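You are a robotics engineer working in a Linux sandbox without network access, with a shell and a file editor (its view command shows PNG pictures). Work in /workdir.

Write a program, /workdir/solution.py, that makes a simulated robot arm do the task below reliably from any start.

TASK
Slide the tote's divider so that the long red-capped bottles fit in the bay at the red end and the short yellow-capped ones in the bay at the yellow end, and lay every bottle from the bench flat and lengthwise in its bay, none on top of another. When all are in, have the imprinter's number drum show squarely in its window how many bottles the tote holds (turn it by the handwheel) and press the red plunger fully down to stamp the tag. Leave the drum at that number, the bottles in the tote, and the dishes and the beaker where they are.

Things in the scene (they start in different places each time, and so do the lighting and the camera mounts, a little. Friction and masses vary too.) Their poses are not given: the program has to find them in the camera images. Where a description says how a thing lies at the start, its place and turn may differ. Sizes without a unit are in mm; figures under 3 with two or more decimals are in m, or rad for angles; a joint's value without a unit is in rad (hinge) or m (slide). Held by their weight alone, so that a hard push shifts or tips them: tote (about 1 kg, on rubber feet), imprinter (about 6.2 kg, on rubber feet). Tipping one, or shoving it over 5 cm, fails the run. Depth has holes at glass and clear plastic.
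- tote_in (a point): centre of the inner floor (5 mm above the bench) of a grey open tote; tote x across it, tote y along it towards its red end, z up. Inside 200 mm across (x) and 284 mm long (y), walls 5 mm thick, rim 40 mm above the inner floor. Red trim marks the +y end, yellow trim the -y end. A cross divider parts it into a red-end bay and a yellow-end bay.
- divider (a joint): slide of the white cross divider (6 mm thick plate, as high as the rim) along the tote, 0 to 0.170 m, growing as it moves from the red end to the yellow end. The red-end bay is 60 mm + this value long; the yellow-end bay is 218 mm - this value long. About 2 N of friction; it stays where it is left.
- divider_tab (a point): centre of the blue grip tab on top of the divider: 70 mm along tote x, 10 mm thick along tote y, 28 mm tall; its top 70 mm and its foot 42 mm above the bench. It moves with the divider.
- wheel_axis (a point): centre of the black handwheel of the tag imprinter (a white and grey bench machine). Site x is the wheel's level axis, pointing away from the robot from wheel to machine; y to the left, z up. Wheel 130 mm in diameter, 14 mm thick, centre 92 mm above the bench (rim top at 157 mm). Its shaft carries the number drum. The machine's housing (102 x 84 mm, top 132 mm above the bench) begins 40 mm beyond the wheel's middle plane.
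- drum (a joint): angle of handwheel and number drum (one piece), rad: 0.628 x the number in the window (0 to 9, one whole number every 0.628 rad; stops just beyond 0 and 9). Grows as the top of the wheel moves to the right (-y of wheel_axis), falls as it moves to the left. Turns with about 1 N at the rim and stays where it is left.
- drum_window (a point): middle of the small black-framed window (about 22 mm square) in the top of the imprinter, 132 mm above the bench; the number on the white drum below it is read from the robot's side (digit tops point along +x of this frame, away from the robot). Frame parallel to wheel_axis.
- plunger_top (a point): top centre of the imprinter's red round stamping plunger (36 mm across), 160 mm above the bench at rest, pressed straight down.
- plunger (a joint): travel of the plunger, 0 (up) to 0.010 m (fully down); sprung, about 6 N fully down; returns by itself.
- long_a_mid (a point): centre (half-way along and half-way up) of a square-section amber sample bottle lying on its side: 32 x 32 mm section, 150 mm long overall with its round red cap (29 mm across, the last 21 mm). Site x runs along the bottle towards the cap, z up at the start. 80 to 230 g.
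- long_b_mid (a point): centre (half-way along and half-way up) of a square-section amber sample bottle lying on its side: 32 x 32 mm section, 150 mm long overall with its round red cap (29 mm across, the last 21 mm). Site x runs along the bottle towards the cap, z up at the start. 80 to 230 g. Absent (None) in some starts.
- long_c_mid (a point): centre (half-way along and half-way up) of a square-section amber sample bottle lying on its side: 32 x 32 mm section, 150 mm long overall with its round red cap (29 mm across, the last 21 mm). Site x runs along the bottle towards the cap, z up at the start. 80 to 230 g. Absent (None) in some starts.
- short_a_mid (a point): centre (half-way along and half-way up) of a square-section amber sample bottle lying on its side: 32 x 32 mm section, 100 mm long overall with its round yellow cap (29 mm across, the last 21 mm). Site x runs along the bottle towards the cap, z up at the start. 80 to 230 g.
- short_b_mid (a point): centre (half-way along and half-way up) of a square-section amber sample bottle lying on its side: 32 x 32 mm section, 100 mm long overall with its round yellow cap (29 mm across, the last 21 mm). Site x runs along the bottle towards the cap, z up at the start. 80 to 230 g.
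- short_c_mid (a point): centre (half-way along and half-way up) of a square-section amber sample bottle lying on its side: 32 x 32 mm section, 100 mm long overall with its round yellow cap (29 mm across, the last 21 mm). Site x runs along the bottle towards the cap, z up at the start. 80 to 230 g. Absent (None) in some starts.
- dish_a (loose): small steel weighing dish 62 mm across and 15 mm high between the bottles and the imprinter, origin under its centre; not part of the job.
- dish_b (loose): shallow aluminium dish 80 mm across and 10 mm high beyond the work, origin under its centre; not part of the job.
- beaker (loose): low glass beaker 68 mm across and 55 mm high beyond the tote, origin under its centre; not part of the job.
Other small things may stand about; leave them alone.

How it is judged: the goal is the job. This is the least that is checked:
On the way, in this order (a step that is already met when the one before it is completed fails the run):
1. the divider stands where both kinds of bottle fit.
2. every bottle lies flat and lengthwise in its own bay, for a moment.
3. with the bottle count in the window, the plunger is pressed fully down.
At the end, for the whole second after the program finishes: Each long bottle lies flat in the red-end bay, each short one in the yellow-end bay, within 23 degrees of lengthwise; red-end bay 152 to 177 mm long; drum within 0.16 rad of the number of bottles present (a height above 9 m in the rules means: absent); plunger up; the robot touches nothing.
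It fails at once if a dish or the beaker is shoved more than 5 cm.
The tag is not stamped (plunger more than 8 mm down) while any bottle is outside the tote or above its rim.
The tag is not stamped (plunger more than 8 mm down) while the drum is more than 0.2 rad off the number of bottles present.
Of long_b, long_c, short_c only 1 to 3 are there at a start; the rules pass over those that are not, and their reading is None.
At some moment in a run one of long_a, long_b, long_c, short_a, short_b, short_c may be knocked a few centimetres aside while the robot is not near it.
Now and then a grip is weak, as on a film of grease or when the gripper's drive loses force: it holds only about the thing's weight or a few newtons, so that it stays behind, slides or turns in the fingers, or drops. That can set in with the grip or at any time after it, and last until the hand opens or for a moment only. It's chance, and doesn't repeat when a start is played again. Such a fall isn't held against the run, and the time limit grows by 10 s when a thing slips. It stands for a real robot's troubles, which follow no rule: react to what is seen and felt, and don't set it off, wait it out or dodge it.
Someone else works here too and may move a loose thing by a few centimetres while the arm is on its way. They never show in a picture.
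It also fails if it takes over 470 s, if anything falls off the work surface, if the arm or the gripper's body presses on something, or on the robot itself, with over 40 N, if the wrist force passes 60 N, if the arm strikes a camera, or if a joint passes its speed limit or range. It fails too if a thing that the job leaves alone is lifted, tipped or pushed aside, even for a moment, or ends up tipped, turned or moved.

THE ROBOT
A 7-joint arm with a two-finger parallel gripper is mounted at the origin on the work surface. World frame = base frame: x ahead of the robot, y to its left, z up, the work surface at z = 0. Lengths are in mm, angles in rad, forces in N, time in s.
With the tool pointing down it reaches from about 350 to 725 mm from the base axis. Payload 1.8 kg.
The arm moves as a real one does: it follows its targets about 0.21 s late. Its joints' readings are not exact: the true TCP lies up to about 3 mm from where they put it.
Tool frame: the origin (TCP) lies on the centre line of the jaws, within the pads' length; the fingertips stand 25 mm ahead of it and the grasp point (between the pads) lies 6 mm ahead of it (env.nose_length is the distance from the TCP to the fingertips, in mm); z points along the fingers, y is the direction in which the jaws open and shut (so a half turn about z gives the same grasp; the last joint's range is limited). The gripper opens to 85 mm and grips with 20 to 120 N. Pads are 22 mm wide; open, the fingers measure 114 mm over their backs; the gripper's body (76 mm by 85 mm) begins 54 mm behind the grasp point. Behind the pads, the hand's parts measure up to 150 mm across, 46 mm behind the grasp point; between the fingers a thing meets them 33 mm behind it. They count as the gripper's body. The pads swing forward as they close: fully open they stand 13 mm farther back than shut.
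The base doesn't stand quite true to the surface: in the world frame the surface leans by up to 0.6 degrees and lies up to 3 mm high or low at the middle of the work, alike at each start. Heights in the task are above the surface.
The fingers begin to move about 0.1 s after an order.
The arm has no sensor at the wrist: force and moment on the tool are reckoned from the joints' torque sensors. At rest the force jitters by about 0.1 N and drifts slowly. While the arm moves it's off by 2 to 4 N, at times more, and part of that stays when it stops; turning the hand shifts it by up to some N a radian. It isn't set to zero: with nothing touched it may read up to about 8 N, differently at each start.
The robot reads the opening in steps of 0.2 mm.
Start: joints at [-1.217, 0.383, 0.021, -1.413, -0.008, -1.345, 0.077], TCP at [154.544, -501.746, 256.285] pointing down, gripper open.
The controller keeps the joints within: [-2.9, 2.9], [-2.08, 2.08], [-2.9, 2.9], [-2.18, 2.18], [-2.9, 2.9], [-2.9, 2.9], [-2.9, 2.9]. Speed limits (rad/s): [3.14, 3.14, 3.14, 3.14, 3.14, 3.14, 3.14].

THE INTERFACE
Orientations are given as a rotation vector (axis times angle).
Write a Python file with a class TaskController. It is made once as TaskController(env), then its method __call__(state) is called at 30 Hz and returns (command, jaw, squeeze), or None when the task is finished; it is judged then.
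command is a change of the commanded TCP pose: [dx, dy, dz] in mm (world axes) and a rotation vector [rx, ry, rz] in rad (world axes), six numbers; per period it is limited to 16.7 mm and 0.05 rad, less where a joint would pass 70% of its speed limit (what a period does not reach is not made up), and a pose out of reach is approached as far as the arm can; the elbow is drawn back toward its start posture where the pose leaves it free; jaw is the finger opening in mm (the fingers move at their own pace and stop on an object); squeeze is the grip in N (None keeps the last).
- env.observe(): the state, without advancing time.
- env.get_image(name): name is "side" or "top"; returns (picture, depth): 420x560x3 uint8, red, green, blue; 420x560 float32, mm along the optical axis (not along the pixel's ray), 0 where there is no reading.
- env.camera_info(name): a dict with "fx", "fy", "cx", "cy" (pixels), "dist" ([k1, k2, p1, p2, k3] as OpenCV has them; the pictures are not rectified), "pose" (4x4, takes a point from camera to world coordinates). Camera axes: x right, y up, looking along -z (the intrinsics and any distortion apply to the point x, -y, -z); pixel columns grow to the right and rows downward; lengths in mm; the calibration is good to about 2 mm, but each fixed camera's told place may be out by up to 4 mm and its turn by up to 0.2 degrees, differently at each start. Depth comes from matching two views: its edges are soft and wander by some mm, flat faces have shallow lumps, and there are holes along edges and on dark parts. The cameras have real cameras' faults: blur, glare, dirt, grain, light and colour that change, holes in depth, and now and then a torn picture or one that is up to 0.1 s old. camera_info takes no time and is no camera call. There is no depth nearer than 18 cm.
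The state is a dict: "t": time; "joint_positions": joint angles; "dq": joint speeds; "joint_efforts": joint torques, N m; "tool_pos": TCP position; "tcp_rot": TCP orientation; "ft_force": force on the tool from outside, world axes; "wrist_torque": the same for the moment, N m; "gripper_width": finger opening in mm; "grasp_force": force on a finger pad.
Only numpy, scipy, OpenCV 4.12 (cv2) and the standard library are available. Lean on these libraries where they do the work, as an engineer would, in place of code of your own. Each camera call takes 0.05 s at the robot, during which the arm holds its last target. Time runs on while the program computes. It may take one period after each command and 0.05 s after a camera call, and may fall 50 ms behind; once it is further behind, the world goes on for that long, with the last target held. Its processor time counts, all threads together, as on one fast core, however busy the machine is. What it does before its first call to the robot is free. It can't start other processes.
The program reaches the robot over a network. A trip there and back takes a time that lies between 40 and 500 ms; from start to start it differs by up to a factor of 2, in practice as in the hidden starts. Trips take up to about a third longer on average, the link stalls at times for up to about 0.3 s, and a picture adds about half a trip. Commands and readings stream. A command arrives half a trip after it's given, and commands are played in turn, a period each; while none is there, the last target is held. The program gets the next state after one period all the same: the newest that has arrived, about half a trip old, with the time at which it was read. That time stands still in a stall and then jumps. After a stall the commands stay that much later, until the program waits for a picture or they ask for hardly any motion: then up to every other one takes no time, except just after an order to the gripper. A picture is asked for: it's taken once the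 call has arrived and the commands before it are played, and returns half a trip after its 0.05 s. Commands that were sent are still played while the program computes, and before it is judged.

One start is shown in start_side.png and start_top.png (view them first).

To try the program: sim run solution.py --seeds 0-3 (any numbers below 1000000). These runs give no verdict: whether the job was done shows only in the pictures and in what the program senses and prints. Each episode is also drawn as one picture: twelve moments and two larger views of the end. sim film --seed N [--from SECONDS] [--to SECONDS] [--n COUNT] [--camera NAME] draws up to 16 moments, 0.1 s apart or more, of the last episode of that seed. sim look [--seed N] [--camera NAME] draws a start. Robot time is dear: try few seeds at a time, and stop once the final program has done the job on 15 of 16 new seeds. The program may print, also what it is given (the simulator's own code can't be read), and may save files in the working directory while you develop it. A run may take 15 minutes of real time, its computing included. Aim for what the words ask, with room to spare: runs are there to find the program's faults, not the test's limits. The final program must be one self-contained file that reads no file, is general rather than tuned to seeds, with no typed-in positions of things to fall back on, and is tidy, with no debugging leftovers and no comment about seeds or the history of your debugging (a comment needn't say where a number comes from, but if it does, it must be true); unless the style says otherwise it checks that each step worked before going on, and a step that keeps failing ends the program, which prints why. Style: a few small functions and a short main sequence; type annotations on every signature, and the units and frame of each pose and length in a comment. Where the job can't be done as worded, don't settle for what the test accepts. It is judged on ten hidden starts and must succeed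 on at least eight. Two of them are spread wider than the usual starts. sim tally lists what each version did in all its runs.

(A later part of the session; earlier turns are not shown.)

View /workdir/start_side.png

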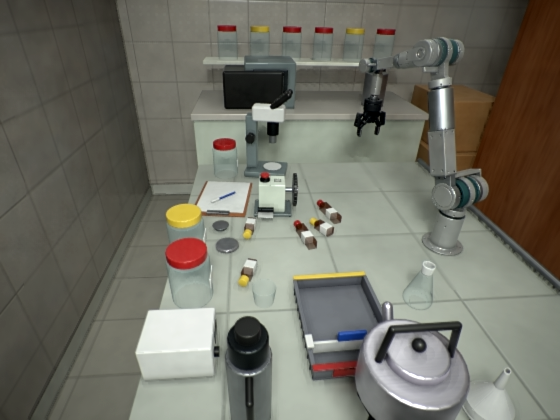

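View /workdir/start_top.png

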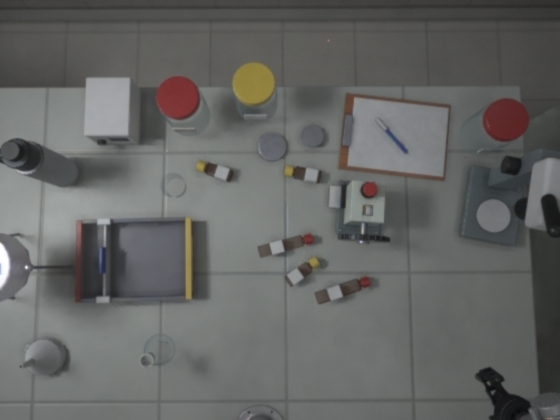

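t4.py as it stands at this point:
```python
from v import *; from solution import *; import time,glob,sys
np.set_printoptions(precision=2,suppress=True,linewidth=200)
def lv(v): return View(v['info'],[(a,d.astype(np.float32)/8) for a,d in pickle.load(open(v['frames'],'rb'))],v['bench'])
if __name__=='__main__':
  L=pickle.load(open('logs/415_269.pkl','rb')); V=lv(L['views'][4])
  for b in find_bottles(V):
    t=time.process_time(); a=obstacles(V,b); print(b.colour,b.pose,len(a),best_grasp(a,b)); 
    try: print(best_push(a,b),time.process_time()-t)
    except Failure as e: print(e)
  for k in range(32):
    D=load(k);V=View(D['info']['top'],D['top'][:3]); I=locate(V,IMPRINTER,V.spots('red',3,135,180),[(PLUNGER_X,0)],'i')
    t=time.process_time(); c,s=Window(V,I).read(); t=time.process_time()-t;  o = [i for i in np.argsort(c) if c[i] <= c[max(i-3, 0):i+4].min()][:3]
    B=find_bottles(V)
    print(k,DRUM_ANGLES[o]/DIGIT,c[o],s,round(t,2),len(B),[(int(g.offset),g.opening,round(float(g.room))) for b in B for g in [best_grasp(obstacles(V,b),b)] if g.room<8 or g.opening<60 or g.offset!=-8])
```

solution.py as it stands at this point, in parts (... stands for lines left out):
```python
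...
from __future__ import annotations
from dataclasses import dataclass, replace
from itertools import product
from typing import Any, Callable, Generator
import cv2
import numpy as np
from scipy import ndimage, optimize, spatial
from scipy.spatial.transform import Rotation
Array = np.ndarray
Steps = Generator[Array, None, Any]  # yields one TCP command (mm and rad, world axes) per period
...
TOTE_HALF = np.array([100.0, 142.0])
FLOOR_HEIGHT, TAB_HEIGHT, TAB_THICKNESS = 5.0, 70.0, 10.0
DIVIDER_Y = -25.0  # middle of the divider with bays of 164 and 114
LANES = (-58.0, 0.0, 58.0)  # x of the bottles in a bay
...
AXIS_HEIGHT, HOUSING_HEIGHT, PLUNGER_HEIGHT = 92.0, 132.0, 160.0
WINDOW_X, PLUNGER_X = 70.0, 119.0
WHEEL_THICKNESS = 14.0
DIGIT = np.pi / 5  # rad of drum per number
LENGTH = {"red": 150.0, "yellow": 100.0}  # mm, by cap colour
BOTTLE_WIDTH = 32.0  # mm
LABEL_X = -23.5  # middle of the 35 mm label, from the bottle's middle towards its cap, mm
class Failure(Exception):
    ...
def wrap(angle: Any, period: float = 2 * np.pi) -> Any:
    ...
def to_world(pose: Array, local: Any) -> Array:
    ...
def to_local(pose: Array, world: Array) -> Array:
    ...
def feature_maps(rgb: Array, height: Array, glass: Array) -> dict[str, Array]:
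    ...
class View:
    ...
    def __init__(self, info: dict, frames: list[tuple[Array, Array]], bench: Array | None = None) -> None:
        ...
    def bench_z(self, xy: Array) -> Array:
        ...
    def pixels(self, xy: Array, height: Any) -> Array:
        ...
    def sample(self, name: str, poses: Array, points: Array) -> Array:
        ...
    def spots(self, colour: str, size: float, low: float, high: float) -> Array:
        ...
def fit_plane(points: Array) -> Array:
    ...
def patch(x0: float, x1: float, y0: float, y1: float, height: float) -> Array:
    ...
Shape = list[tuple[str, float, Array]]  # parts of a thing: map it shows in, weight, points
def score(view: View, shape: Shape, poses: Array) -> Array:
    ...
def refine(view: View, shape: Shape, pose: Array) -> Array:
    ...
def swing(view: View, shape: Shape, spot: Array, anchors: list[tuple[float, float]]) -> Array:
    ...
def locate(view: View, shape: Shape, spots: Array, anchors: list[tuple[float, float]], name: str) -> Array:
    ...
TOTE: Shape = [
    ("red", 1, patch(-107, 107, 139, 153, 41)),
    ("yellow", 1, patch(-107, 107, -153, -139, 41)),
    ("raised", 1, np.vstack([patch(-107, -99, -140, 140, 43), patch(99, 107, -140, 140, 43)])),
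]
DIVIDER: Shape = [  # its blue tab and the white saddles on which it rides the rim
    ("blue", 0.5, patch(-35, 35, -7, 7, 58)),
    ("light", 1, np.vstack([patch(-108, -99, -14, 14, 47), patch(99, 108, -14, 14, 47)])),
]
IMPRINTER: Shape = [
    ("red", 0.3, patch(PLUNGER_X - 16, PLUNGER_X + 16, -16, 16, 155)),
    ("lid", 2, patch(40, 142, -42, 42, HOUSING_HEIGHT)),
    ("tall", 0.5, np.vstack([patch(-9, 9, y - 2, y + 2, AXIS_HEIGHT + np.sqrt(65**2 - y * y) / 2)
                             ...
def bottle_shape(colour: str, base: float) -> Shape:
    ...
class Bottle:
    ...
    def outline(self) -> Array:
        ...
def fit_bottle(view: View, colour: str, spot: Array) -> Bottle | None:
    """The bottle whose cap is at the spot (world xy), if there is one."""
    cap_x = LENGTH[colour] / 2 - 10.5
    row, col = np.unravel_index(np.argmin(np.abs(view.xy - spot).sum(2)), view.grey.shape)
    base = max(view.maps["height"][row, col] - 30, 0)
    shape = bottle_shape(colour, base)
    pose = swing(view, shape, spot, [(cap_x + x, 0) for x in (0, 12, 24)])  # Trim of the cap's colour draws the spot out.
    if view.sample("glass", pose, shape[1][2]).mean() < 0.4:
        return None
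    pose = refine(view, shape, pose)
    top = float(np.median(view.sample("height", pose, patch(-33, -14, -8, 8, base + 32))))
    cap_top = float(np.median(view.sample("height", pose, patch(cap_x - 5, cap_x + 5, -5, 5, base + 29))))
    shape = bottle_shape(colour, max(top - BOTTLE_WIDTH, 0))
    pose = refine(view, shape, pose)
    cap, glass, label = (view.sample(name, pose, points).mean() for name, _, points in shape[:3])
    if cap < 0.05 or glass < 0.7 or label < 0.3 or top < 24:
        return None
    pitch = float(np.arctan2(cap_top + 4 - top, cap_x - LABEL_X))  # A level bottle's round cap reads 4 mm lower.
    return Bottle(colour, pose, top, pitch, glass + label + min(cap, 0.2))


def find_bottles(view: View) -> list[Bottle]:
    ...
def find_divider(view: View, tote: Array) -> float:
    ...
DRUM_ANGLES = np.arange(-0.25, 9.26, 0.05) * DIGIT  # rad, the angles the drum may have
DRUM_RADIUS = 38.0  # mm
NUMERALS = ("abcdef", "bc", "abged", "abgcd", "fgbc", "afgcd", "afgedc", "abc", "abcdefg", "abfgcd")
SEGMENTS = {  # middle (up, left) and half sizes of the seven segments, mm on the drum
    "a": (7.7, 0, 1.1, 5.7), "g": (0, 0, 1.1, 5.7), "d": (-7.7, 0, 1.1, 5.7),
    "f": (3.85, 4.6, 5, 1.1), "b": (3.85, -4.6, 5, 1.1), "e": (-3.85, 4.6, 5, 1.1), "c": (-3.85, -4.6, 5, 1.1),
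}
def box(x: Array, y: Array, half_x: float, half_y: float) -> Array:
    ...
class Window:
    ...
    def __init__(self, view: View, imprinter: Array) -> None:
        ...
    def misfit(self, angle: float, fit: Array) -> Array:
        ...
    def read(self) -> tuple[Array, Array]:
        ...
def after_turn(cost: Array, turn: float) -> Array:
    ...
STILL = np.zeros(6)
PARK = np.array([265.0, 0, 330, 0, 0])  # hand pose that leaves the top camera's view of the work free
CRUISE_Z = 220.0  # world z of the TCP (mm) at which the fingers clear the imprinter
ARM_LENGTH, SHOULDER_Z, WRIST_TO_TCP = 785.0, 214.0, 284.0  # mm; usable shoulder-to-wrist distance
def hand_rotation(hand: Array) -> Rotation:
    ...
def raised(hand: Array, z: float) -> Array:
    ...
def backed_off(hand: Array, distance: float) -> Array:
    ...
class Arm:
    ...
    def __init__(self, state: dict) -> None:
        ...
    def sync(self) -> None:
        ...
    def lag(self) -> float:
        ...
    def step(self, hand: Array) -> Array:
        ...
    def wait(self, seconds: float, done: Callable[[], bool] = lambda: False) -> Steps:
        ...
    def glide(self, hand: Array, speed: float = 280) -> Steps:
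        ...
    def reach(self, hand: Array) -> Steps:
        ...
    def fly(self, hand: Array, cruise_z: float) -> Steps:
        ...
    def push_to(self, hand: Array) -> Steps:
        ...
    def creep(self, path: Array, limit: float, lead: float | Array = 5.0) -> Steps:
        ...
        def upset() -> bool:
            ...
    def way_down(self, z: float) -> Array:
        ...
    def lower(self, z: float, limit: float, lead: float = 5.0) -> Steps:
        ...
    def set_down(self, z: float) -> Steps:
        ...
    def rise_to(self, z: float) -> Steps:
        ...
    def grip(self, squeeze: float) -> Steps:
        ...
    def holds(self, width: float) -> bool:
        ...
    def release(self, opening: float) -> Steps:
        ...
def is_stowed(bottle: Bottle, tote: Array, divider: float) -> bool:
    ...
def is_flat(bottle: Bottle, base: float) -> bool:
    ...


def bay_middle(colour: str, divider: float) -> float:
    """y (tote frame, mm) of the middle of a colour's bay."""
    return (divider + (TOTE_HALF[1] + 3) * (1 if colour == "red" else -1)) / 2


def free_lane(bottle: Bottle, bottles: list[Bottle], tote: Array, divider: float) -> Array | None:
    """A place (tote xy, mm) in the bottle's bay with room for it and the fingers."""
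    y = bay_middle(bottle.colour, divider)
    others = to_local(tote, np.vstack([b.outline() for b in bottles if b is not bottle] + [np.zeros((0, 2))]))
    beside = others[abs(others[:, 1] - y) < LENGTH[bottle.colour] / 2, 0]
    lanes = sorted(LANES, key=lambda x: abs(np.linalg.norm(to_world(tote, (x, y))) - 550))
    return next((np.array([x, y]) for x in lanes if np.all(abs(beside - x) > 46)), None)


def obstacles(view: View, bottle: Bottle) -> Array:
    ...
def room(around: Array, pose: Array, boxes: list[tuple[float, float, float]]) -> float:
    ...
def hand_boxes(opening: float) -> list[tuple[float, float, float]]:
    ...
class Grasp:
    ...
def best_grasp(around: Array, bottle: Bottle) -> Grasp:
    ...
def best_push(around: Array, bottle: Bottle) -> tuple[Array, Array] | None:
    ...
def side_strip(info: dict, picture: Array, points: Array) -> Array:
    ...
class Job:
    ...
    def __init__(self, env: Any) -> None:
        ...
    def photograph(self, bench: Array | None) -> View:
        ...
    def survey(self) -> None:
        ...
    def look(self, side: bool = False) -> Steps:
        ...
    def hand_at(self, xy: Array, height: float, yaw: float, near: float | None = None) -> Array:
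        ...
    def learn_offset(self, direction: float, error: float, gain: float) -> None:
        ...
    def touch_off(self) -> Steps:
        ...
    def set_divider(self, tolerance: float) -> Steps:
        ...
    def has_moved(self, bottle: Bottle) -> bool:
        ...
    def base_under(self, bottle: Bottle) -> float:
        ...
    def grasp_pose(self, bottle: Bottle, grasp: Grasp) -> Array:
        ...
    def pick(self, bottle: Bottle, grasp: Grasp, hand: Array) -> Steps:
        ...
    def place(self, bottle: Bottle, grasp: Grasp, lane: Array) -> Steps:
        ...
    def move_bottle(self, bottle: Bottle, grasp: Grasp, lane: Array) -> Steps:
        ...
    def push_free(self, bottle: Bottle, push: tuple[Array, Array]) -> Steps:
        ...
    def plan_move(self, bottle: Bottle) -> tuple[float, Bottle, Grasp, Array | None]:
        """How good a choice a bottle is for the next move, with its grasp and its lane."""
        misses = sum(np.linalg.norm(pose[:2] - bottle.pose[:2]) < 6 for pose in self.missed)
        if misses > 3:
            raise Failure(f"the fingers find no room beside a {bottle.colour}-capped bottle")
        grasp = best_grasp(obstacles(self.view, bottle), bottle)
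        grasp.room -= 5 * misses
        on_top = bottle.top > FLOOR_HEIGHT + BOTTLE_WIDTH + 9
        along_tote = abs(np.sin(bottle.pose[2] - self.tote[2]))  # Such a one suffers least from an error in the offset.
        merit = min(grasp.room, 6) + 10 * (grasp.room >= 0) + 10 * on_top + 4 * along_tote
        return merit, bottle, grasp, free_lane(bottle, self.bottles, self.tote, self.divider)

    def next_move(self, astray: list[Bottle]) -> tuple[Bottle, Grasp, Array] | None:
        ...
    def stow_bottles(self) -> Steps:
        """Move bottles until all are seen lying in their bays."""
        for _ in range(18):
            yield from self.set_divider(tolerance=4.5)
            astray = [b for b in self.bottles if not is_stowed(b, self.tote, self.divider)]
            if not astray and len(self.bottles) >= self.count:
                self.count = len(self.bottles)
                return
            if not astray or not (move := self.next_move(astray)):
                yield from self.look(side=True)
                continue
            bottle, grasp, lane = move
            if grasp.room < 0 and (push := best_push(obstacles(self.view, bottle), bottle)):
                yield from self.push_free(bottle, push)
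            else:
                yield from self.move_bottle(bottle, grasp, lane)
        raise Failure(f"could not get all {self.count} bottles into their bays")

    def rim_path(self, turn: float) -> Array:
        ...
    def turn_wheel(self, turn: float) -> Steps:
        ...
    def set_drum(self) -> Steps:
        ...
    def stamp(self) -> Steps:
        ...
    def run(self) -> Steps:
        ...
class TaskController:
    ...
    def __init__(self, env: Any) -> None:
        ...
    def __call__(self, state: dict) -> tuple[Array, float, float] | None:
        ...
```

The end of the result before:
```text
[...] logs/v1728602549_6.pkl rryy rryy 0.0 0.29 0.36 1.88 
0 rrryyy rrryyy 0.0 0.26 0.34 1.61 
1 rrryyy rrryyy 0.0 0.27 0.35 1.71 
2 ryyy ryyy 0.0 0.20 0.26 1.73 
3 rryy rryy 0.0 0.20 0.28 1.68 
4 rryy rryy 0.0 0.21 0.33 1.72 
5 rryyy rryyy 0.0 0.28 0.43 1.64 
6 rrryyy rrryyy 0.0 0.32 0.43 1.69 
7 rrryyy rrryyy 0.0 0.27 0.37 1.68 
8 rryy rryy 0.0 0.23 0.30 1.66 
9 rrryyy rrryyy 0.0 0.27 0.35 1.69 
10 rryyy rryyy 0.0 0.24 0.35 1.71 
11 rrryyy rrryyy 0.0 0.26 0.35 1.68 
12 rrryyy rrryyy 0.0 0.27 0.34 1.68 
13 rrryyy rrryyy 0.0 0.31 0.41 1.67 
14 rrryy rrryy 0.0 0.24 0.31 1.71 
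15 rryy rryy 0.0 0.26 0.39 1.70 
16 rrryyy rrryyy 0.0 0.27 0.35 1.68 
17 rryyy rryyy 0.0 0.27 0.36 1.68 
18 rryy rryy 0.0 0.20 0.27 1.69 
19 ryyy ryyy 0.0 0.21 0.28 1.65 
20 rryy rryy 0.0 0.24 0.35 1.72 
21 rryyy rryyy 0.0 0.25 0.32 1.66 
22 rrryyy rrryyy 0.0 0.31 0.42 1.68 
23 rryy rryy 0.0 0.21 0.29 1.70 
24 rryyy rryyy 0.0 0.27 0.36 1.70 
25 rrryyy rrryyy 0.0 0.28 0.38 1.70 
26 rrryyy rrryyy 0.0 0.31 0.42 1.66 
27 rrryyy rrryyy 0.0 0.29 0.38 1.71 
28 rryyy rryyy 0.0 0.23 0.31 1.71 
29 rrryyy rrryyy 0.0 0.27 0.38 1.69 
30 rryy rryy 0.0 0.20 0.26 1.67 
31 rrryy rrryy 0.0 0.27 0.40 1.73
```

```bash
cd /workdir && python - <<'E'
s=open('solution.py').read()
s=s.replace('''    pose = swing(view, shape, spot, [(cap_x + x, 0) for x in (0, 12, 24)])  # Trim of the cap's colour draws the spot out.
''','''    pose = swing(view, shape, spot, [(cap_x + x, 0) for x in (0, 12, 24)])  # The spot may lie on the trim beyond.
''')
s=s.replace('''def free_lane(bottle: Bottle, bottles: list[Bottle], tote: Array, divider: float) -> Array | None:
    """A place (tote xy, mm) in the bottle's bay with room for it and the fingers."""
''','''def free_lane(view: View, bottle: Bottle, bottles: list[Bottle], tote: Array, divider: float) -> Array | None:
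    """A place (tote xy, mm) in the bottle's bay with room for it and the fingers, a bare one if there is any."""
''')
s=s.replace('''    lanes = sorted(LANES, key=lambda x: abs(np.linalg.norm(to_world(tote, (x, y))) - 550))
''','''    filled = {x: view.sample("solid", tote, patch(x - 12, x + 12, y - 35, y + 35, 25)).mean() > 0.5 for x in LANES}
    lanes = sorted(LANES, key=lambda x: (filled[x], abs(np.linalg.norm(to_world(tote, (x, y))) - 550)))
''')
s=s.replace("free_lane(bottle, self.bottles,","free_lane(self.view, bottle, self.bottles,")
old=s[s.index("        for _ in range(18):"):s.index("            if not astray or not (move")]
s=s.replace(old,'''        most_stowed, vain_tries = 0, 0
        while vain_tries < 9:
            yield from self.set_divider(tolerance=4.5)
            astray = [b for b in self.bottles if not is_stowed(b, self.tote, self.divider)]
            if not astray and len(self.bottles) >= self.count:
                self.count = len(self.bottles)
                return
            stowed = len(self.bottles) - len(astray)
            most_stowed, vain_tries = max(most_stowed, stowed), 0 if stowed > most_stowed else vain_tries + 1
''')
s=s.replace('''f"could not get all {self.count} bottles into their bays"''','''f"could not get more than {most_stowed} of {self.count} bottles into their bays"''')
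open('solution.py','w').write(s)
E
cat > t7.py <<'E'
from t4 import *
info=load(10)['info']['top']
for i in range(0,9):
    V=lv(dict(info=info,frames='logs/v4096000540_%d.pkl'%i,bench=None)); T=refine(V,TOTE,np.array([540.46,328.6,-.15])); d=find_divider(V,T)
    print(i,[[round(float(V.sample("solid", T, patch(x - 12, x + 12, y - 35, y + 35, 25)).mean()),2) for x in LANES] for y in (bay_middle('red',d),bay_middle('yellow',d))])
E
python t7.py; rm logs/v1728* logs/v3097* logs/v3688*; cat solution.py devtail.py > dev.py; sim run dev.py --seeds 40-43 > r40.txt 2>&1; cut -c1-230 r40.txt
```

```text
0 [[0.0, 0.01, 0.0], [0.0, 0.0, 0.0]]
1 [[0.0, 0.0, 0.0], [0.0, 0.0, 0.0]]
2 [[0.0, 0.0, 0.0], [0.0, 0.0, 0.0]]
3 [[1.0, 0.0, 0.0], [0.0, 0.0, 0.0]]
4 [[1.0, 0.0, 0.0], [0.98, 0.0, 0.0]]
5 [[1.0, 1.0, 0.0], [0.98, 0.0, 0.0]]
6 [[1.0, 1.0, 0.0], [0.98, 0.0, 0.0]]
7 [[1.0, 1.0, 0.0], [1.0, 0.0, 0.0]]
8 [[1.0, 1.0, 0.0], [1.0, 0.0, 0.0]]
seed 40: ran (249.42 s, 6.88 s of it while the program computed)
  peaks (forces smoothed over 0.04 s; joint_speed as a share of its limit): {'wrist_N': 14.17, 'joint_speed': 0.54}; upsets: ['short_a knocked at 18.2 s']
  printed:
       0.0 start [534.11 295.62  -0.18] 72.0 [ 399.76 -370.65   -0.25] r(-75,-632,1.55|33,0.02) r(103,-457,0.48|32,0.02) y(202,-289,-0.69|32,-0.02) y(133,-216,0.77|33,-0.01) r(-1,-364,0.07|33,0.00) y(84,-452,0.76|33,0.01)
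    id 534_295
       7.3    SYNC [265.   0. 330.   0.   0.] 4.545417839191137
      13.0    creep True dF [-3.43 -0.75  7.3 ] z 29.4 lag 3.3
      13.0 touch [0.   0.   6.42]
      27.4 look [533.93 295.66  -0.18] -29.25 [0.  0.  6.4] r(-75,-581,1.55|33,0.01) y(217,-254,-1.11|33,0.00) r(103,-406,0.48|30,0.03) y(156,-199,0.96|32,-0.00) y(84,-402,0.76|32,0.02) r(-1,-313,0.07|30,0.03)
      40.0 look [533.88 295.71  -0.18] -24.25 [0.7 4.  6.4] r(-74,-584,1.55|32,0.02) r(103,-409,0.48|32,0.03) y(156,-202,0.96|31,0.06) y(85,-404,0.76|33,-0.01) r(-1,-316,0.07|31,0.02) y(218,-257,-1.13|31,0.02)
      50.5 pick red [487.6   44.29   1.46] off -8,0 open 60 room 8.0 True 31.374 32.1
      59.1 place [-58.    60.38] True 31.374 32.1
      65.1 look [533.79 295.64  -0.18] -24.0 [0.6 3.5 6.4] r*(-60,2,-0.00|36,0.01) r(-75,-583,1.55|33,0.01) r(103,-409,0.48|31,0.04) y(84,-404,0.75|33,-0.02) y(218,-257,-1.12|31,0.02) y(156,-202,0.97|32,0.02)
      76.0 pick red [573.53 -65.37  -1.27] off -8,0 open 60 room 8.0 True 31.374 32.9
      84.6 place [ 0.  60.5] True 31.374 32.9
      90.6 look [533.64 295.63  -0.18] -24.75 [2.1 3.2 6.4] r*(-1,3,-0.01|36,0.03) r*(-60,2,0.00|38,-0.01) r(-74,-583,1.56|32,0.00) y(218,-257,-1.13|33,-0.04) y(157,-201,0.96|33,0.02) y(85,-404,0.76|33,-0.00)
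     100.7 pick yellow [ 530.41 -200.36   -0.99] off -8,0 open 60 room 8.0 True 31.374 33.3
     109.7 place [  0.   -84.88] True 31.374 33.2
     115.8 look [533.87 295.73  -0.18] -25.0 [2.5 3.1 6.4] r*(-1,3,-0.01|38,0.01) r*(-60,2,-0.00|37,-0.01) y*(-1,0,-0.01|36,0.02) r(-75,-583,1.56|33,-0.02) y(217,-257,-1.13|33,-0.00) y(156,-202,0.96|30,0.04)
     127.0 pick yellow [636.78 -13.91   2.35] off -8,0 open 60 room 8.0 True 31.374 32.9
     135.4 place [-58. -85.] True 31.374 32.9
     141.6 look [533.68 295.82  -0.18] -25.0 [3.2 3.  6.4] r*(-1,3,-0.00|38,0.00) r*(-60,2,-0.01|36,0.01) y*(-58,0,0.01|38,0.01) y*(-0,0,-0.02|36,0.03) r(-74,-583,1.55|33,-0.01) y(218,-257,-1.12|31,0.01)
     152.1 pick yellow [687.59 -78.98   0.27] off -8,0 open 60 room 8.0 True 31.374 33.6
     161.6 place [ 58. -85.] True 31.374 33.5
     167.3 look [533.85 295.91  -0.18] -25.0 [2.9 3.  6.4] y*(58,0,0.02|36,0.03) y*(-58,0,0.01|38,-0.00) y*(-1,-0,-0.02|37,0.02) r*(-1,3,-0.00|37,0.01) r*(-60,2,-0.00|37,0.00) r(-75,-583,1.55|33,0.00)
     177.3 pick red [ 367.91 -205.7    -0.2 ] off -8,0 open 60 room 8.0 True 31.374 32.4
     187.5 place [58. 60.] True 31.374 32.4
     193.7 look [533.81 295.91  -0.18] -25.0 [3.2 3.  6.4] r*(59,-4,-0.00|41,-0.06) r*(-60,2,-0.00|38,-0.03) r*(-1,3,-0.00|38,0.01) y*(58,1,0.01|36,0.05) y*(-1,-0,-0.02|37,0.00) y*(-57,-0,0.02|38,-0.01)
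     193.7 read [8.05 6.05 9.05] [0.   2.41 4.07] [-0.09 -3.59]
     207.1    creep False dF [-1.99  8.53 11.93] z 157.8 lag 2.6
     208.3 turn [ 399.04 -373.65   -0.25] -0.66 -0.66 [6.23 3.64 6.42]
     213.0 look [533.98 295.9   -0.18] -25.0 [6.2 3.6 6.4] r*(59,-4,0.00|40,-0.05) y*(57,0,0.01|37,0.05) r*(-1,3,-0.01|38,0.03) y*(-58,-0,0.01|39,-0.01) r*(-60,2,0.00|37,-0.01) y*(-1,0,-0.01|36,-0.01)
     213.0 read [7.  1.  0.4] [ 0.    5.86 10.78] [-0.05 -1.38]
     226.4    creep False dF [-1.33  2.57  8.  ] z 158.4 lag 1.7
     227.6 turn [ 399.06 -373.79   -0.25] -0.63 -0.63 [6.63 4.33 6.42]
     232.3 look [533.74 296.    -0.18] -25.0 [6.6 4.3 6.4] r*(59,-4,0.00|41,-0.04) y*(58,1,0.02|36,0.04) r*(-1,3,0.00|39,-0.02) y*(-57,-0,0.00|39,-0.01) r*(-60,2,0.00|36,-0.01) y*(-0,-0,-0.02|36,0.01)
     232.3 read [6. 8. 5.] [0.   3.79 7.25] [ 0.01 -1.22]
     242.3    creep True dF [-0.4   2.39  8.84] z 179.8 lag 3.1
     247.7 look [533.9  295.88  -0.18] -25.0 [6.6 4.3 6.4] r*(59,-4,-0.00|40,-0.03) y*(57,0,0.01|36,0.02) y*(-58,0,0.01|38,0.01) r*(-1,3,-0.01|38,0.01) r*(-60,3,0.00|35,0.02) y*(-1,0,-0.01|36,0.03)
     247.7 stamped
    Done: 6 bottles stowed, tag stamped.
seed 41: ran (285.43 s, 7.92 s of it while the program computed)
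  peaks (forces smoothed over 0.04 s; joint_speed as a share of its limit): {'wrist_N': 19.62, 'joint_speed': 0.53}; upsets: ['long_a was moved 15 mm at 11.7 s']
  printed:
       0.0 start [610.76 261.     0.13] 39.75 [ 391.01 -294.67    0.31] r(-193,-456,1.41|33,-0.01) r(-35,-454,-1.38|30,-0.03) y(-186,-147,1.21|32,0.02) r(-72,-351,-1.15|30,0.06) y(53,-180,0.26|29,0.04)
    id 610_260
       7.4    SYNC [265.   0. 330.   0.   0.] 4.56551677689478
      16.9    creep True dF [-1.55  0.28  8.64] z 29.4 lag 3.4
      16.9 touch [ 0.    0.   -3.75]
      32.9 look [610.48 260.99   0.13] -25.5 [ 0.   0.  -3.8] r(-194,-423,1.41|33,-0.03) r(-36,-437,-1.39|32,-0.03) y(52,-148,0.26|30,-0.00) r(-73,-319,-1.15|30,0.06) y(-187,-114,1.21|31,0.02)
      45.9 pick yellow [692.22  36.82   1.96] off -18,0 open 60 room 6.9 True 31.374 33.7
      55.9 place [-58.   -85.25] True 31.374 33.7
      63.3 look [611.08 261.01   0.13] -25.5 [-0.1  0.6 -3.8] y*(-59,-0,-0.06|39,-0.02) r(-193,-424,1.41|35,-0.03) r(-35,-437,-1.38|31,-0.01) y(-187,-114,1.21|31,-0.01) r(-73,-319,-1.15|29,0.07)
      75.5 pick red [571.48  -5.27   0.55] off -8,0 open 60 room 8.0 True 31.374 33.5
      85.8 place [-58.    59.75] True 31.374 33.5
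      93.3 look [610.58 260.91   0.13] -25.5 [ 0.4  0.7 -3.8] y*(-58,-0,-0.05|38,-0.02) r*(-57,2,-0.01|35,0.01) r(-194,-423,1.41|33,-0.01) r(-36,-437,-1.38|31,-0.02) y(-187,-114,1.20|32,-0.00)
     105.1 pick yellow [450.9   39.56  -0.24] off -8,0 open 60 room 8.0 True 31.374 33.1
     115.5 place [  0.   -85.25] True 31.374 33.1
     122.8 look [610.68 260.97   0.13] -25.5 [-0.1  0.6 -3.8] y*(-58,-0,-0.05|37,-0.02) y*(-2,-2,0.01|37,0.02) r*(-57,2,-0.01|36,0.00) r(-194,-424,1.41|32,-0.02) r(-36,-437,-1.38|31,-0.03)
     134.7 pick red [ 623.18 -117.7     0.32] off -8,0 open 60 room 8.0 True 31.374 34.0
     145.8 place [ 0.   59.75] True 31.374 34.0
     153.4 look [610.82 261.02   0.13] -25.5 [ 1.   0.7 -3.8] r*(0,1,-0.01|38,-0.02) y*(-59,-0,-0.06|39,-0.06) y*(-2,-2,0.01|37,0.00) r*(-58,2,-0.01|35,0.02) r(-194,-423,1.41|32,-0.02)
     165.5 pick red [ 464.85 -124.48   -0.03] off -8,0 open 60 room 8.0 True 31.374 33.4
     176.9 place [58.   59.75] True 31.374 33.3
     184.5 look [610.89 261.01   0.13] -25.5 [ 0.8  0.7 -3.8] y*(-59,-0,-0.06|38,-0.03) r*(1,2,-0.00|36,-0.02) y*(-2,-2,0.01|38,-0.00) r*(59,-1,-0.00|36,0.02) r*(-58,2,-0.02|35,0.01)
     184.5 read [8.75 7.75 2.75] [0.   0.55 1.51] [-2.59 -1.55]
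     196.9    creep False dF [  3.2   -1.17 -12.89] z 163.0 lag 0.7
     198.3 turn [ 388.9  -297.43    0.31] -0.47 -0.47 [ 4.77  0.78 -3.75]
     203.2 look [610.62 260.92   0.13] -25.5 [ 4.8  0.8 -3.8] y*(-59,-0,-0.06|39,-0.03) r*(1,2,-0.00|36,0.01) y*(-2,-2,0.02|37,0.00) r*(-57,2,-0.01|35,0.02) r*(59,-1,0.00|36,0.00)
     203.2 read [ 8. -0.  6.] [0.   2.58 4.32] [-0.59 -0.48]
     218.1    creep False dF [  7.35 -10.59 -14.42] z 163.2 lag 0.8
     219.7 turn [ 388.98 -297.38    0.31] -0.63 -0.63 [ 5.31 -0.9  -3.75]
     224.8 look [610.54 260.89   0.13] -25.5 [ 5.3 -0.9 -3.8] y*(-58,-0,-0.05|38,-0.01) y*(-1,-2,0.02|38,-0.00) r*(1,2,-0.00|37,-0.01) r*(-57,2,-0.01|35,0.01) r*(59,-0,0.01|34,0.02)
     224.8 read [6.95 0.95 2.95] [ 0.    6.64 10.87] [-0.76 -0.49]
     238.8    creep False dF [ 1.87 -2.7   5.66] z 164.7 lag 0.8
     240.2 turn [ 388.91 -297.49    0.31] -0.6 -0.6 [ 5.43 -1.04 -3.75]
     245.0 look [610.93 261.09   0.13] -25.75 [ 5.4 -1.  -3.8] r*(1,2,-0.01|37,-0.02) y*(-2,-2,0.01|37,0.01) y*(-59,0,-0.06|38,-0.03) r*(-57,2,-0.02|35,0.01) r*(59,-1,-0.00|35,0.02)
     245.0 read [6. 8. 5.] [0.   3.58 5.9 ] [-0.63 -0.56]
     260.9    creep False dF [ 3.89 -5.39 -2.05] z 164.1 lag 0.8
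     262.4 turn [ 388.95 -297.44    0.31] -0.63 -0.63 [ 5.34 -0.89 -3.75]
     267.4 look [610.85 260.93   0.13] -25.5 [ 5.3 -0.9 -3.8] y*(-59,-0,-0.06|38,-0.06) r*(0,2,-0.00|38,-0.01) y*(-2,-2,0.01|39,-0.04) r*(59,-1,0.00|36,0.02) r*(-58,2,-0.01|35,0.03)
     267.4 read [5. 9. 6.] [0.   3.54 3.71] [-0.66 -0.32]
     277.9    creep True dF [-1.82  1.34 14.83] z 178.6 lag 3.3
     283.5 look [610.89 260.89   0.13] -25.5 [ 5.3 -0.9 -3.8] y*(-2,-2,0.01|38,-0.04) r*(1,2,-0.00|37,0.01) y*(-59,0,-0.06|38,-0.02) r*(58,-1,0.00|37,-0.02) r*(-58,2,-0.02|35,0.00)
     283.5 stamped
    Done: 5 bottles stowed, tag stamped.
seed 42: ran (254.47 s, 6.21 s of it while the program computed)
  peaks (forces smoothed over 0.04 s; joint_speed as a share of its limit): {'wrist_N': 21.1, 'joint_speed': 0.5}; upsets: ['short_a knocked at 32.1 s']
  printed:
       0.0 start [612.07 274.85   0.08] 22.5 [ 401.22 -424.      0.1 ] y(-159,-416,-1.29|33,-0.00) y(-81,-343,1.51|33,-0.03) y(-21,-449,-1.55|30,0.04) r(-123,-356,-1.03|30,0.01)
    id 612_274
       7.2    SYNC [265.   0. 330.   0.   0.] 4.545258442592137
      16.5    creep True dF [-1.97 -0.07  8.01] z 29.3 lag 3.3
      16.5 touch [ 0.    0.   -4.55]
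      31.2 look [612.31 274.92   0.08] -30.5 [ 0.   0.  -4.6] y(-159,-390,-1.30|32,-0.02) y(-81,-316,1.54|32,0.01) y(-21,-423,-1.56|32,0.04) r(-123,-330,-1.04|30,0.04)
      45.9 look [612.07 274.99   0.08] -23.75 [-0.4  5.8 -4.6] y(-161,-392,-1.30|33,-0.02) y(-3,-459,-1.49|31,0.01) y(-82,-319,1.54|31,0.00) r(-124,-332,-1.04|30,0.02)
      57.1 pick red [509.89  -5.69   0.61] off -8,0 open 60 room 8.0 True 31.374 33.4
      66.5 place [-58.    60.62] True 31.374 33.3
      73.3 look [612.14 275.01   0.08] -23.75 [-0.4  4.9 -4.6] r*(-56,-1,-0.01|36,0.01) y(-3,-459,-1.49|32,0.00) y(-160,-393,-1.31|32,-0.01) y(-82,-319,1.54|32,0.02)
      84.7 pick yellow [ 489.75 -213.18   -2.8 ] off -8,0 open 60 room 8.0 True 31.374 32.4
      95.4 place [-58.   -84.38] True 31.374 32.4
     102.4 look [612.73 274.89   0.08] -23.75 [-1.6  4.8 -4.6] y*(-57,2,0.01|35,0.02) r*(-57,-0,-0.01|35,0.02) y(-2,-459,-1.49|33,-0.00) y(-81,-319,1.54|32,-0.01)
     114.4 pick yellow [ 651.74 -267.5     0.16] off -8,0 open 60 room 8.0 True 31.374 33.6
     124.9 place [  0.   -84.38] True 31.374 33.5
     131.9 look [611.97 274.76   0.07] -23.75 [-1.9  4.8 -4.6] y*(-0,1,-0.02|39,-0.05) r*(-56,-0,-0.01|35,0.02) y*(-57,2,0.01|35,0.04) y(-80,-320,1.52|33,-0.02)
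     143.2 pick yellow [ 561.73 -134.21   -3.12] off -8,0 open 60 room 8.0 True 31.374 33.5
     154.1 place [ 58.   -84.38] True 31.374 33.5
     160.8 look [612.45 275.     0.08] -23.75 [-1.6  4.8 -4.6] y*(-1,1,-0.02|38,-0.01) y*(57,-2,0.05|36,-0.00) y*(-58,2,-0.00|37,-0.01) r*(-57,-0,-0.01|36,0.00)
     160.8 read [7.65 2.65 8.65] [0.   1.75 2.65] [-1.28 -3.17]
     174.1    creep False dF [-1.01 -5.33 -8.37] z 162.7 lag 1.2
     175.4 turn [ 400.46 -426.87    0.09] -0.41 -0.41 [ 2.66  4.21 -4.55]
     180.1 look [612.53 275.08   0.08] -23.75 [ 2.7  4.2 -4.6] y*(57,-2,0.06|37,-0.03) y*(-1,1,-0.02|37,-0.01) r*(-57,-0,-0.01|35,0.03) y*(-58,2,-0.00|35,0.03)
     180.1 read [7.05 1.05 3.05] [0.   4.09 6.59] [-0.6  -0.95]
     191.9    creep True dF [  4.27 -14.14 -20.3 ] z 159.9 lag 9.7
     193.3 turn [ 400.43 -426.49    0.09] -0.66 -0.66 [ 3.07  1.75 -4.55]
     198.1 look [612.38 274.98   0.08] -23.75 [ 3.1  1.7 -4.6] y*(-1,1,-0.02|37,0.01) y*(57,-2,0.06|37,0.00) y*(-57,2,0.00|36,-0.01) r*(-57,-0,-0.01|35,0.02)
     198.1 read [6. 8. 5.] [0.   3.13 4.1 ] [-0.84 -0.06]
     211.0    creep False dF [-3.82  0.17  5.85] z 156.7 lag 0.8
     212.4 turn [ 399.8  -424.57    0.08] -0.63 -0.63 [ 2.94  2.28 -4.55]
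     217.3 look [612.01 274.97   0.08] -23.75 [ 2.9  2.3 -4.6] y*(-1,1,-0.02|38,-0.02) y*(58,-2,0.04|37,-0.04) y*(-57,2,0.00|36,0.02) r*(-56,-1,-0.01|36,0.01)
     217.3 read [5.05 6.05 9.05] [0.  2.7 3.3] [-0.6 -0.7]
     230.1    creep False dF [ 2.85 -7.   -5.52] z 155.1 lag 0.7
     231.5 turn [ 399.85 -424.37    0.08] -0.66 -0.66 [ 2.93  1.63 -4.55]
     236.2 look [612.34 274.89   0.07] -23.75 [ 2.9  1.6 -4.6] y*(-0,1,-0.01|37,0.01) y*(57,-2,0.05|36,-0.02) y*(-57,2,0.01|36,-0.00) r*(-57,-1,-0.01|36,-0.00)
     236.2 read [4. 1. 9.] [0.   4.86 4.92] [-0.73 -1.14]
     246.9    creep True dF [-0.37  0.81 11.05] z 179.9 lag 3.2
     252.6 look [612.17 274.95   0.08] -23.75 [ 2.9  1.6 -4.6] y*(-1,1,-0.02|39,-0.02) y*(57,-2,0.05|35,0.02) r*(-56,-0,-0.01|35,0.03) y*(-57,2,0.02|34,0.05)
     252.6 stamped
    Done: 4 bottles stowed, tag stamped.
seed 43: ran (264.66 s, 7.88 s of it while the program computed)
  peaks (forces smoothed over 0.04 s; joint_speed as a share of its limit): {'wrist_N': 24.33, 'joint_speed': 0.56}; upsets: ['short_b knocked at 49.5 s']
  printed:
       0.0 start [481.15 317.42   0.13] 20.25 [ 406.43 -392.54   -0.31] r(72,-335,1.00|31,0.00) r(-101,-459,-1.46|32,0.02) y(126,-376,-0.35|31,0.01) y(-154,-496,0.31|31,-0.01) r(-8,-628,0.45|30,0.02) y(44,-329,-0.92|29,0.07)
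    id 481_317
       6.9    SYNC [265.   0. 330.   0.   0.] 4.541850895262661
      15.6    creep True dF [-2.38  0.4   8.79] z 29.6 lag 2.7
      15.6 touch [  0.     0.   -11.41]
      28.6 look [481.08 317.36   0.13] -24.5 [  0.    0.  -11.4] r(-100,-436,-1.46|33,0.00) y(127,-353,-0.35|33,0.00) r(72,-313,1.00|30,0.02) y(-153,-474,0.31|31,-0.01) y(45,-307,-0.92|30,0.05) r(-7,-606,0.45|30,0.02)
      38.6 pick yellow [ 403.25 -257.27   -1.13] off -8,0 open 60 room 8.0 True 31.374 32.7
      47.0 place [  0.   -84.75] True 31.374 32.7
      52.6 look [481.2  317.54   0.14] -24.75 [  0.1  -0.6 -11.4] y*(37,-5,-0.06|36,0.06) r(71,-313,1.00|31,0.01) y(126,-353,-0.35|31,0.02) r(-101,-436,-1.46|31,0.02) r(-9,-606,0.45|32,-0.01) y(43,-307,-0.92|30,0.07)
      62.5 pick yellow [664.78 -99.76   1.35] off -8,0 open 60 room 8.0 True 31.374 33.4
      71.4 place [-58.   -84.88] True 31.374 33.3
      77.3 look [480.91 317.56   0.13] -24.75 [  0.1  -0.6 -11.4] y*(38,-4,-0.05|36,0.02) y*(-59,-0,0.04|36,0.04) r(-100,-436,-1.46|32,-0.00) r(-7,-606,0.46|31,0.01) r(72,-313,1.00|30,0.02) y(44,-307,-0.92|30,0.05)
      87.5 pick red [ 546.46 -224.33   -0.98] off -8,0 open 60 room 8.0 True 31.374 33.0
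      96.3 place [-58.    60.12] True 31.374 33.0
     101.9 look [480.8  317.52   0.13] -24.75 [  0.7  -0.5 -11.4] y*(38,-5,-0.04|39,0.00) y*(-59,-1,0.03|37,0.02) r*(-59,-3,-0.00|36,-0.02) r(73,-312,1.01|32,0.02) r(-99,-436,-1.46|31,0.02) y(45,-307,-0.92|30,0.04)
     111.9 pick red [585.95  76.86   2.71] off -8,0 open 60 room 8.0 True 31.374 33.9
     120.5 place [ 0.   60.12] True 31.374 33.9
     126.1 look [480.89 317.52   0.13] -25.0 [  1.1  -0.4 -11.4] y*(-59,-1,0.03|36,0.03) r*(-0,-2,0.00|37,-0.00) y*(38,-4,-0.06|34,0.08) r*(-59,-3,0.00|36,-0.00) r(-100,-436,-1.45|31,0.01) y(45,-307,-0.92|30,0.04)
     135.7 pick red [431.47 -68.82   0.25] off -8,0 open 60 room 8.0 True 31.374 33.0
     145.0 place [58. 60.] True 31.374 33.0
     151.0 look [481.08 317.43   0.13] -24.75 [  1.2  -0.4 -11.4] r*(56,-1,-0.02|38,-0.02) y*(38,-5,-0.05|38,0.03) r*(-1,-2,0.00|38,-0.02) r*(-59,-3,0.00|36,-0.01) y*(-59,-1,0.02|36,0.04) y(45,-307,-0.92|30,0.06)
     162.8 pick yellow [530.16 233.56  -1.49] off -8,0 open 60 room 8.0 True 31.374 33.9
     169.5 place [  0.   -84.88] True 31.374 33.8
     175.7 look [481.04 317.38   0.13] -24.75 [  2.5  -0.2 -11.4] y*(1,-0,-0.02|38,-0.00) r*(56,-1,-0.02|38,-0.00) r*(-1,-3,0.00|38,-0.04) r*(-59,-4,-0.00|38,-0.02) y*(-59,-0,0.02|37,0.01) y(44,-307,-0.91|29,0.07)
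     185.6 pick yellow [577.27 -64.84   0.79] off -8,0 open 60 room 8.0 True 31.374 34.1
     193.3 place [ 58.   -84.88] True 31.374 34.1
     199.3 look [481.15 317.66   0.13] -25.0 [  2.1  -0.3 -11.4] y*(1,-1,-0.02|38,0.01) r*(56,-1,-0.02|38,-0.01) y*(58,-0,0.04|36,-0.02) r*(-59,-4,0.00|37,-0.01) r*(-1,-2,0.00|38,-0.03) y*(-59,-1,0.03|37,0.04)
     199.3 read [7.45 3.45 2.45] [ 0.   10.07 11.56] [-0.47 -3.07]
     210.1 turn [ 405.15 -395.65   -0.31] -0.28 -0.28 [  5.53  -1.3  -11.41]
     214.8 look [480.78 317.49   0.14] -25.0 [  5.5  -1.3 -11.4] r*(57,-1,-0.02|38,-0.02) y*(1,-0,-0.00|38,0.01) y*(58,-0,0.03|36,-0.01) r*(-0,-3,-0.00|39,-0.05) y*(-59,-0,0.02|38,-0.00) r*(-58,-3,-0.00|36,0.00)
     214.8 read [7. 1. 3.] [ 0.    6.43 12.62] [-0.15 -0.98]
     226.4    creep True dF [  5.69 -13.17 -20.71] z 160.3 lag 9.3
     227.6 turn [ 405.16 -395.59   -0.31] -0.63 -0.58 [  5.05  -3.58 -11.41]
     232.0 look [481.54 317.55   0.13] -24.75 [  5.   -3.6 -11.4] r*(56,-1,-0.01|38,-0.02) y*(-0,-0,-0.01|38,0.03) y*(57,-0,0.03|36,-0.01) r*(-59,-4,-0.00|37,0.00) y*(-60,-0,0.02|37,0.01) r*(-1,-2,0.00|37,-0.03)
     232.0 read [6.15 8.15 5.15] [0.   4.36 8.22] [-1.02  0.02]
     242.0    creep False dF [ 1.99 -4.26 -5.68] z 168.0 lag 0.7
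     243.2 turn [ 404.53 -393.59   -0.31] -0.09 -0.09 [  5.11  -3.6  -11.41]
     247.7 look [480.94 317.51   0.13] -25.0 [  5.1  -3.6 -11.4] r*(56,-1,-0.01|38,-0.01) y*(1,-0,-0.02|38,0.02) y*(58,-0,0.02|36,-0.02) r*(-1,-2,0.00|38,-0.02) y*(-59,-1,0.02|38,0.01) r*(-59,-3,-0.00|35,0.02)
     247.7 read [6. 8. 5.] [0.   4.33 6.99] [-0.11 -1.01]
     257.8    creep True dF [-0.64  3.27 12.45] z 180.1 lag 3.6
     262.9 look [480.85 317.53   0.13] -24.75 [  5.1  -3.6 -11.4] r*(57,-1,-0.02|38,-0.01) y*(1,-0,-0.00|38,0.00) y*(58,-0,0.04|37,-0.01) r*(-59,-4,-0.00|37,-0.00) y*(-59,-1,0.02|37,0.02) r*(-0,-3,-0.00|38,-0.02)
     262.9 stamped
    Done: 6 bottles stowed, tag stamped.
seed 40 drawn, picture: /workdir/pics/film_57_40.png
seed 41 drawn, picture: /workdir/pics/film_57_41.png
seed 42 drawn, picture: /workdir/pics/film_57_42.png
seed 43 drawn, picture: /workdir/pics/film_57_43.png
4 run
```

View /workdir/pics/film_57_43.png

```bash
cd /workdir && cat > t8.py <<'E'
from t4 import *
R=[]
for k in range(32):
    D=load(k);V=View(D['info']['top'],D['top'][:3])
    T=locate(V, TOTE, V.spots("blue", 8, 35, 90), [(0, y) for y in range(-90, 86, 7)], "tote")
    a=refine(V,[TOTE[0],TOTE[2]],T); b=refine(V,[TOTE[1],TOTE[2]],T)
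    d=to_local(T,a)[1]-to_local(T,b)[1]
    eye=V.info['pose'][:3,3]
    R.append([V.bench_z(np.array([530,0.])),V.bench_z(np.array([530,300.])),V.bench_z(np.array([400,-380.])),d,*eye,V.info['fx']]); print(k,np.array(R[-1]))
R=np.array(R); print(R.mean(0),R.std(0)); print(np.polyfit(R[:,1],R[:,3],1),np.corrcoef(R[:,1],R[:,3])[0,1],np.corrcoef(R[:,0],R[:,6])[0,1])
E
python t8.py
```

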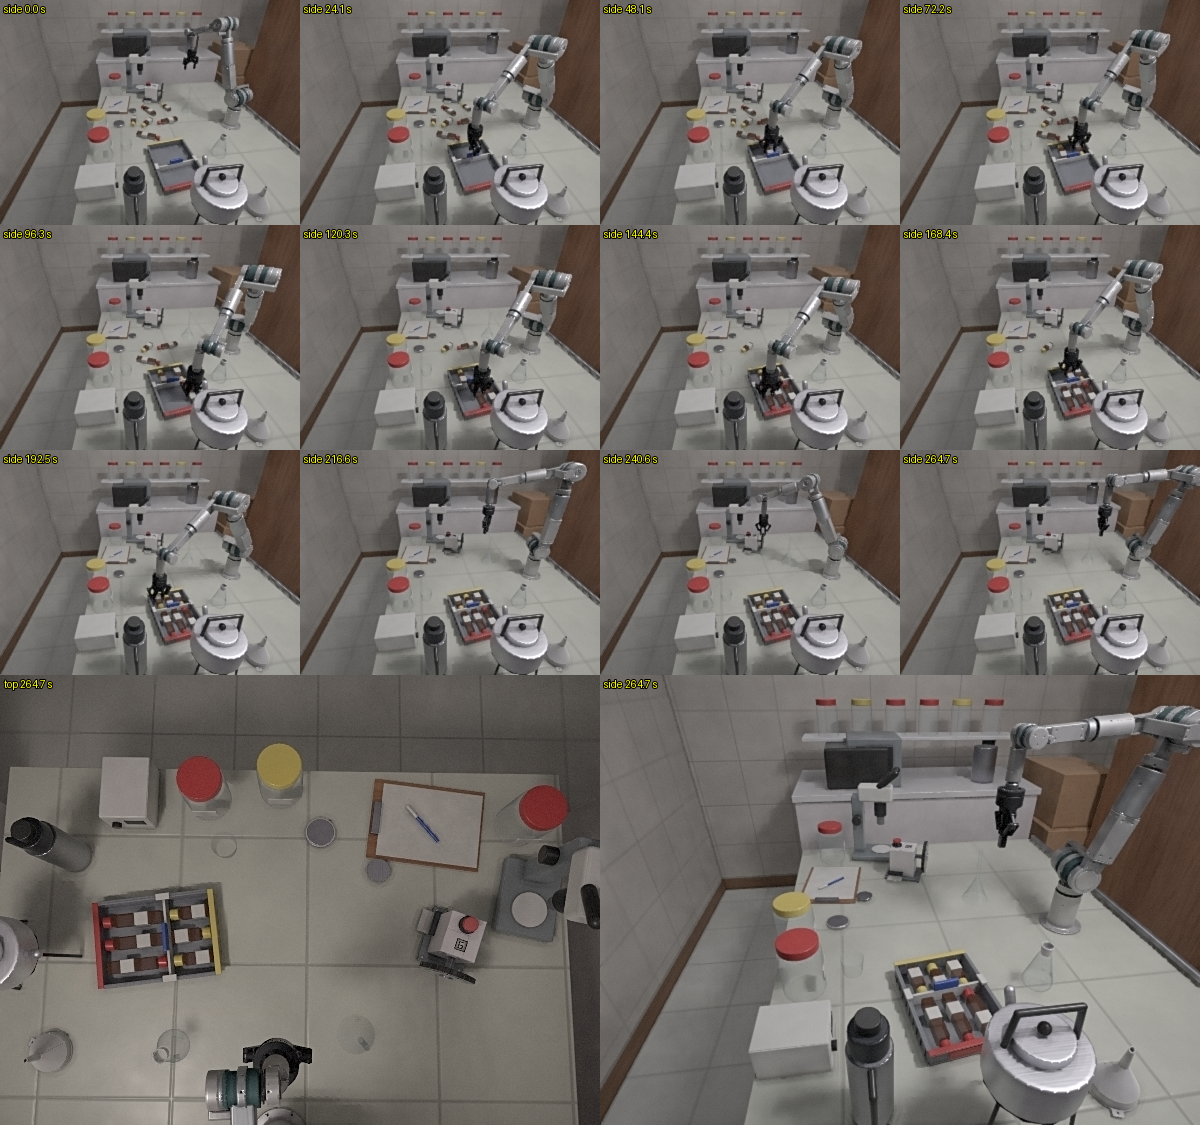

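```text
0 [   3.18    0.53    7.18    1.72  430.3   -31.   1319.48  470.44]
1 [   4.55    2.91    7.05   -0.24  432.06  -11.22 1302.78  470.44]
2 [  -2.29   -4.53    1.01    1.16  448.45  -39.89 1327.62  470.44]
3 [   3.94    0.4     9.13    0.82  457.41  -42.28 1335.28  470.44]
4 [  -0.08   -2.65    3.46    1.2   435.    -31.24 1334.7   470.44]
5 [   6.71    4.38    9.88   -0.05  428.12  -38.93 1302.05  470.44]
6 [   2.57   -0.52    6.7     1.13  427.55  -27.14 1299.98  470.44]
7 [  -0.59   -3.5     3.5     2.46  431.18  -15.82 1335.5   470.44]
8 [   2.12   -0.66    5.68    0.59  417.46  -30.89 1310.97  470.44]
9 [   6.89    4.     10.81    0.12  444.57  -37.34 1318.88  470.44]
10 [  -4.79   -6.34   -2.05    2.67  427.31  -36.9  1323.43  470.44]
11 [   1.21   -1.26    4.87    1.    443.61  -29.64 1336.29  470.44]
12 [  -5.94   -8.22   -2.41    2.7   426.96   -5.42 1331.79  470.44]
13 [  -0.6    -3.19    3.29    1.16  427.38  -37.04 1335.93  470.44]
14 [   5.48    3.51    8.63   -0.19  457.72  -27.35 1323.19  470.44]
15 [   6.66    3.16   11.35    0.22  429.35   -6.76 1333.08  470.44]
16 [  -1.01   -3.57    2.59    1.84  422.23  -36.05 1334.67  470.44]
17 [   0.61   -1.91    4.33    1.28  453.69  -26.25 1299.95  470.44]
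18 [   0.53   -2.09    4.4     2.82  449.02  -30.59 1303.39  470.44]
19 [   7.22    5.15    9.86   -0.41  422.28  -43.39 1307.19  470.44]
20 [   1.3    -0.68    4.18    1.04  440.41  -17.75 1308.28  470.44]
21 [   4.32    1.71    8.06    0.86  460.57  -17.8  1310.81  470.44]
22 [   5.52    3.42    8.03    0.96  455.25  -21.16 1330.17  470.44]
23 [   4.93    2.61    8.41    0.91  459.73  -42.43 1328.63  470.44]
24 [   4.52    1.1     9.22    0.38  419.37  -31.04 1300.63  470.44]
25 [   3.45    1.19    6.8     0.48  436.56   -3.05 1330.99  470.44]
26 [   0.92   -1.64    4.57    0.67  461.42  -25.04 1322.11  470.44]
27 [  -1.99   -4.08    0.96    1.4   451.77  -30.59 1326.42  470.44]
28 [   7.56    4.13   12.29    0.32  430.3   -13.87 1342.27  470.44]
29 [   8.6     6.88   10.69    0.55  457.53  -18.1  1339.16  470.44]
30 [   3.45    1.22    6.59    1.04  427.47  -39.34 1314.08  470.44]
31 [  -5.85   -7.9    -3.03    2.56  438.23  -46.25 1306.74  470.44]
[   2.28   -0.2     5.81    1.04  439.07  -27.86 1321.14  470.43] [ 3.82  3.73  3.95  0.87 13.58 11.62 13.39  0.  ]
[-0.19  1.  ] -0.8186674831985272 -0.034412570793842016
```

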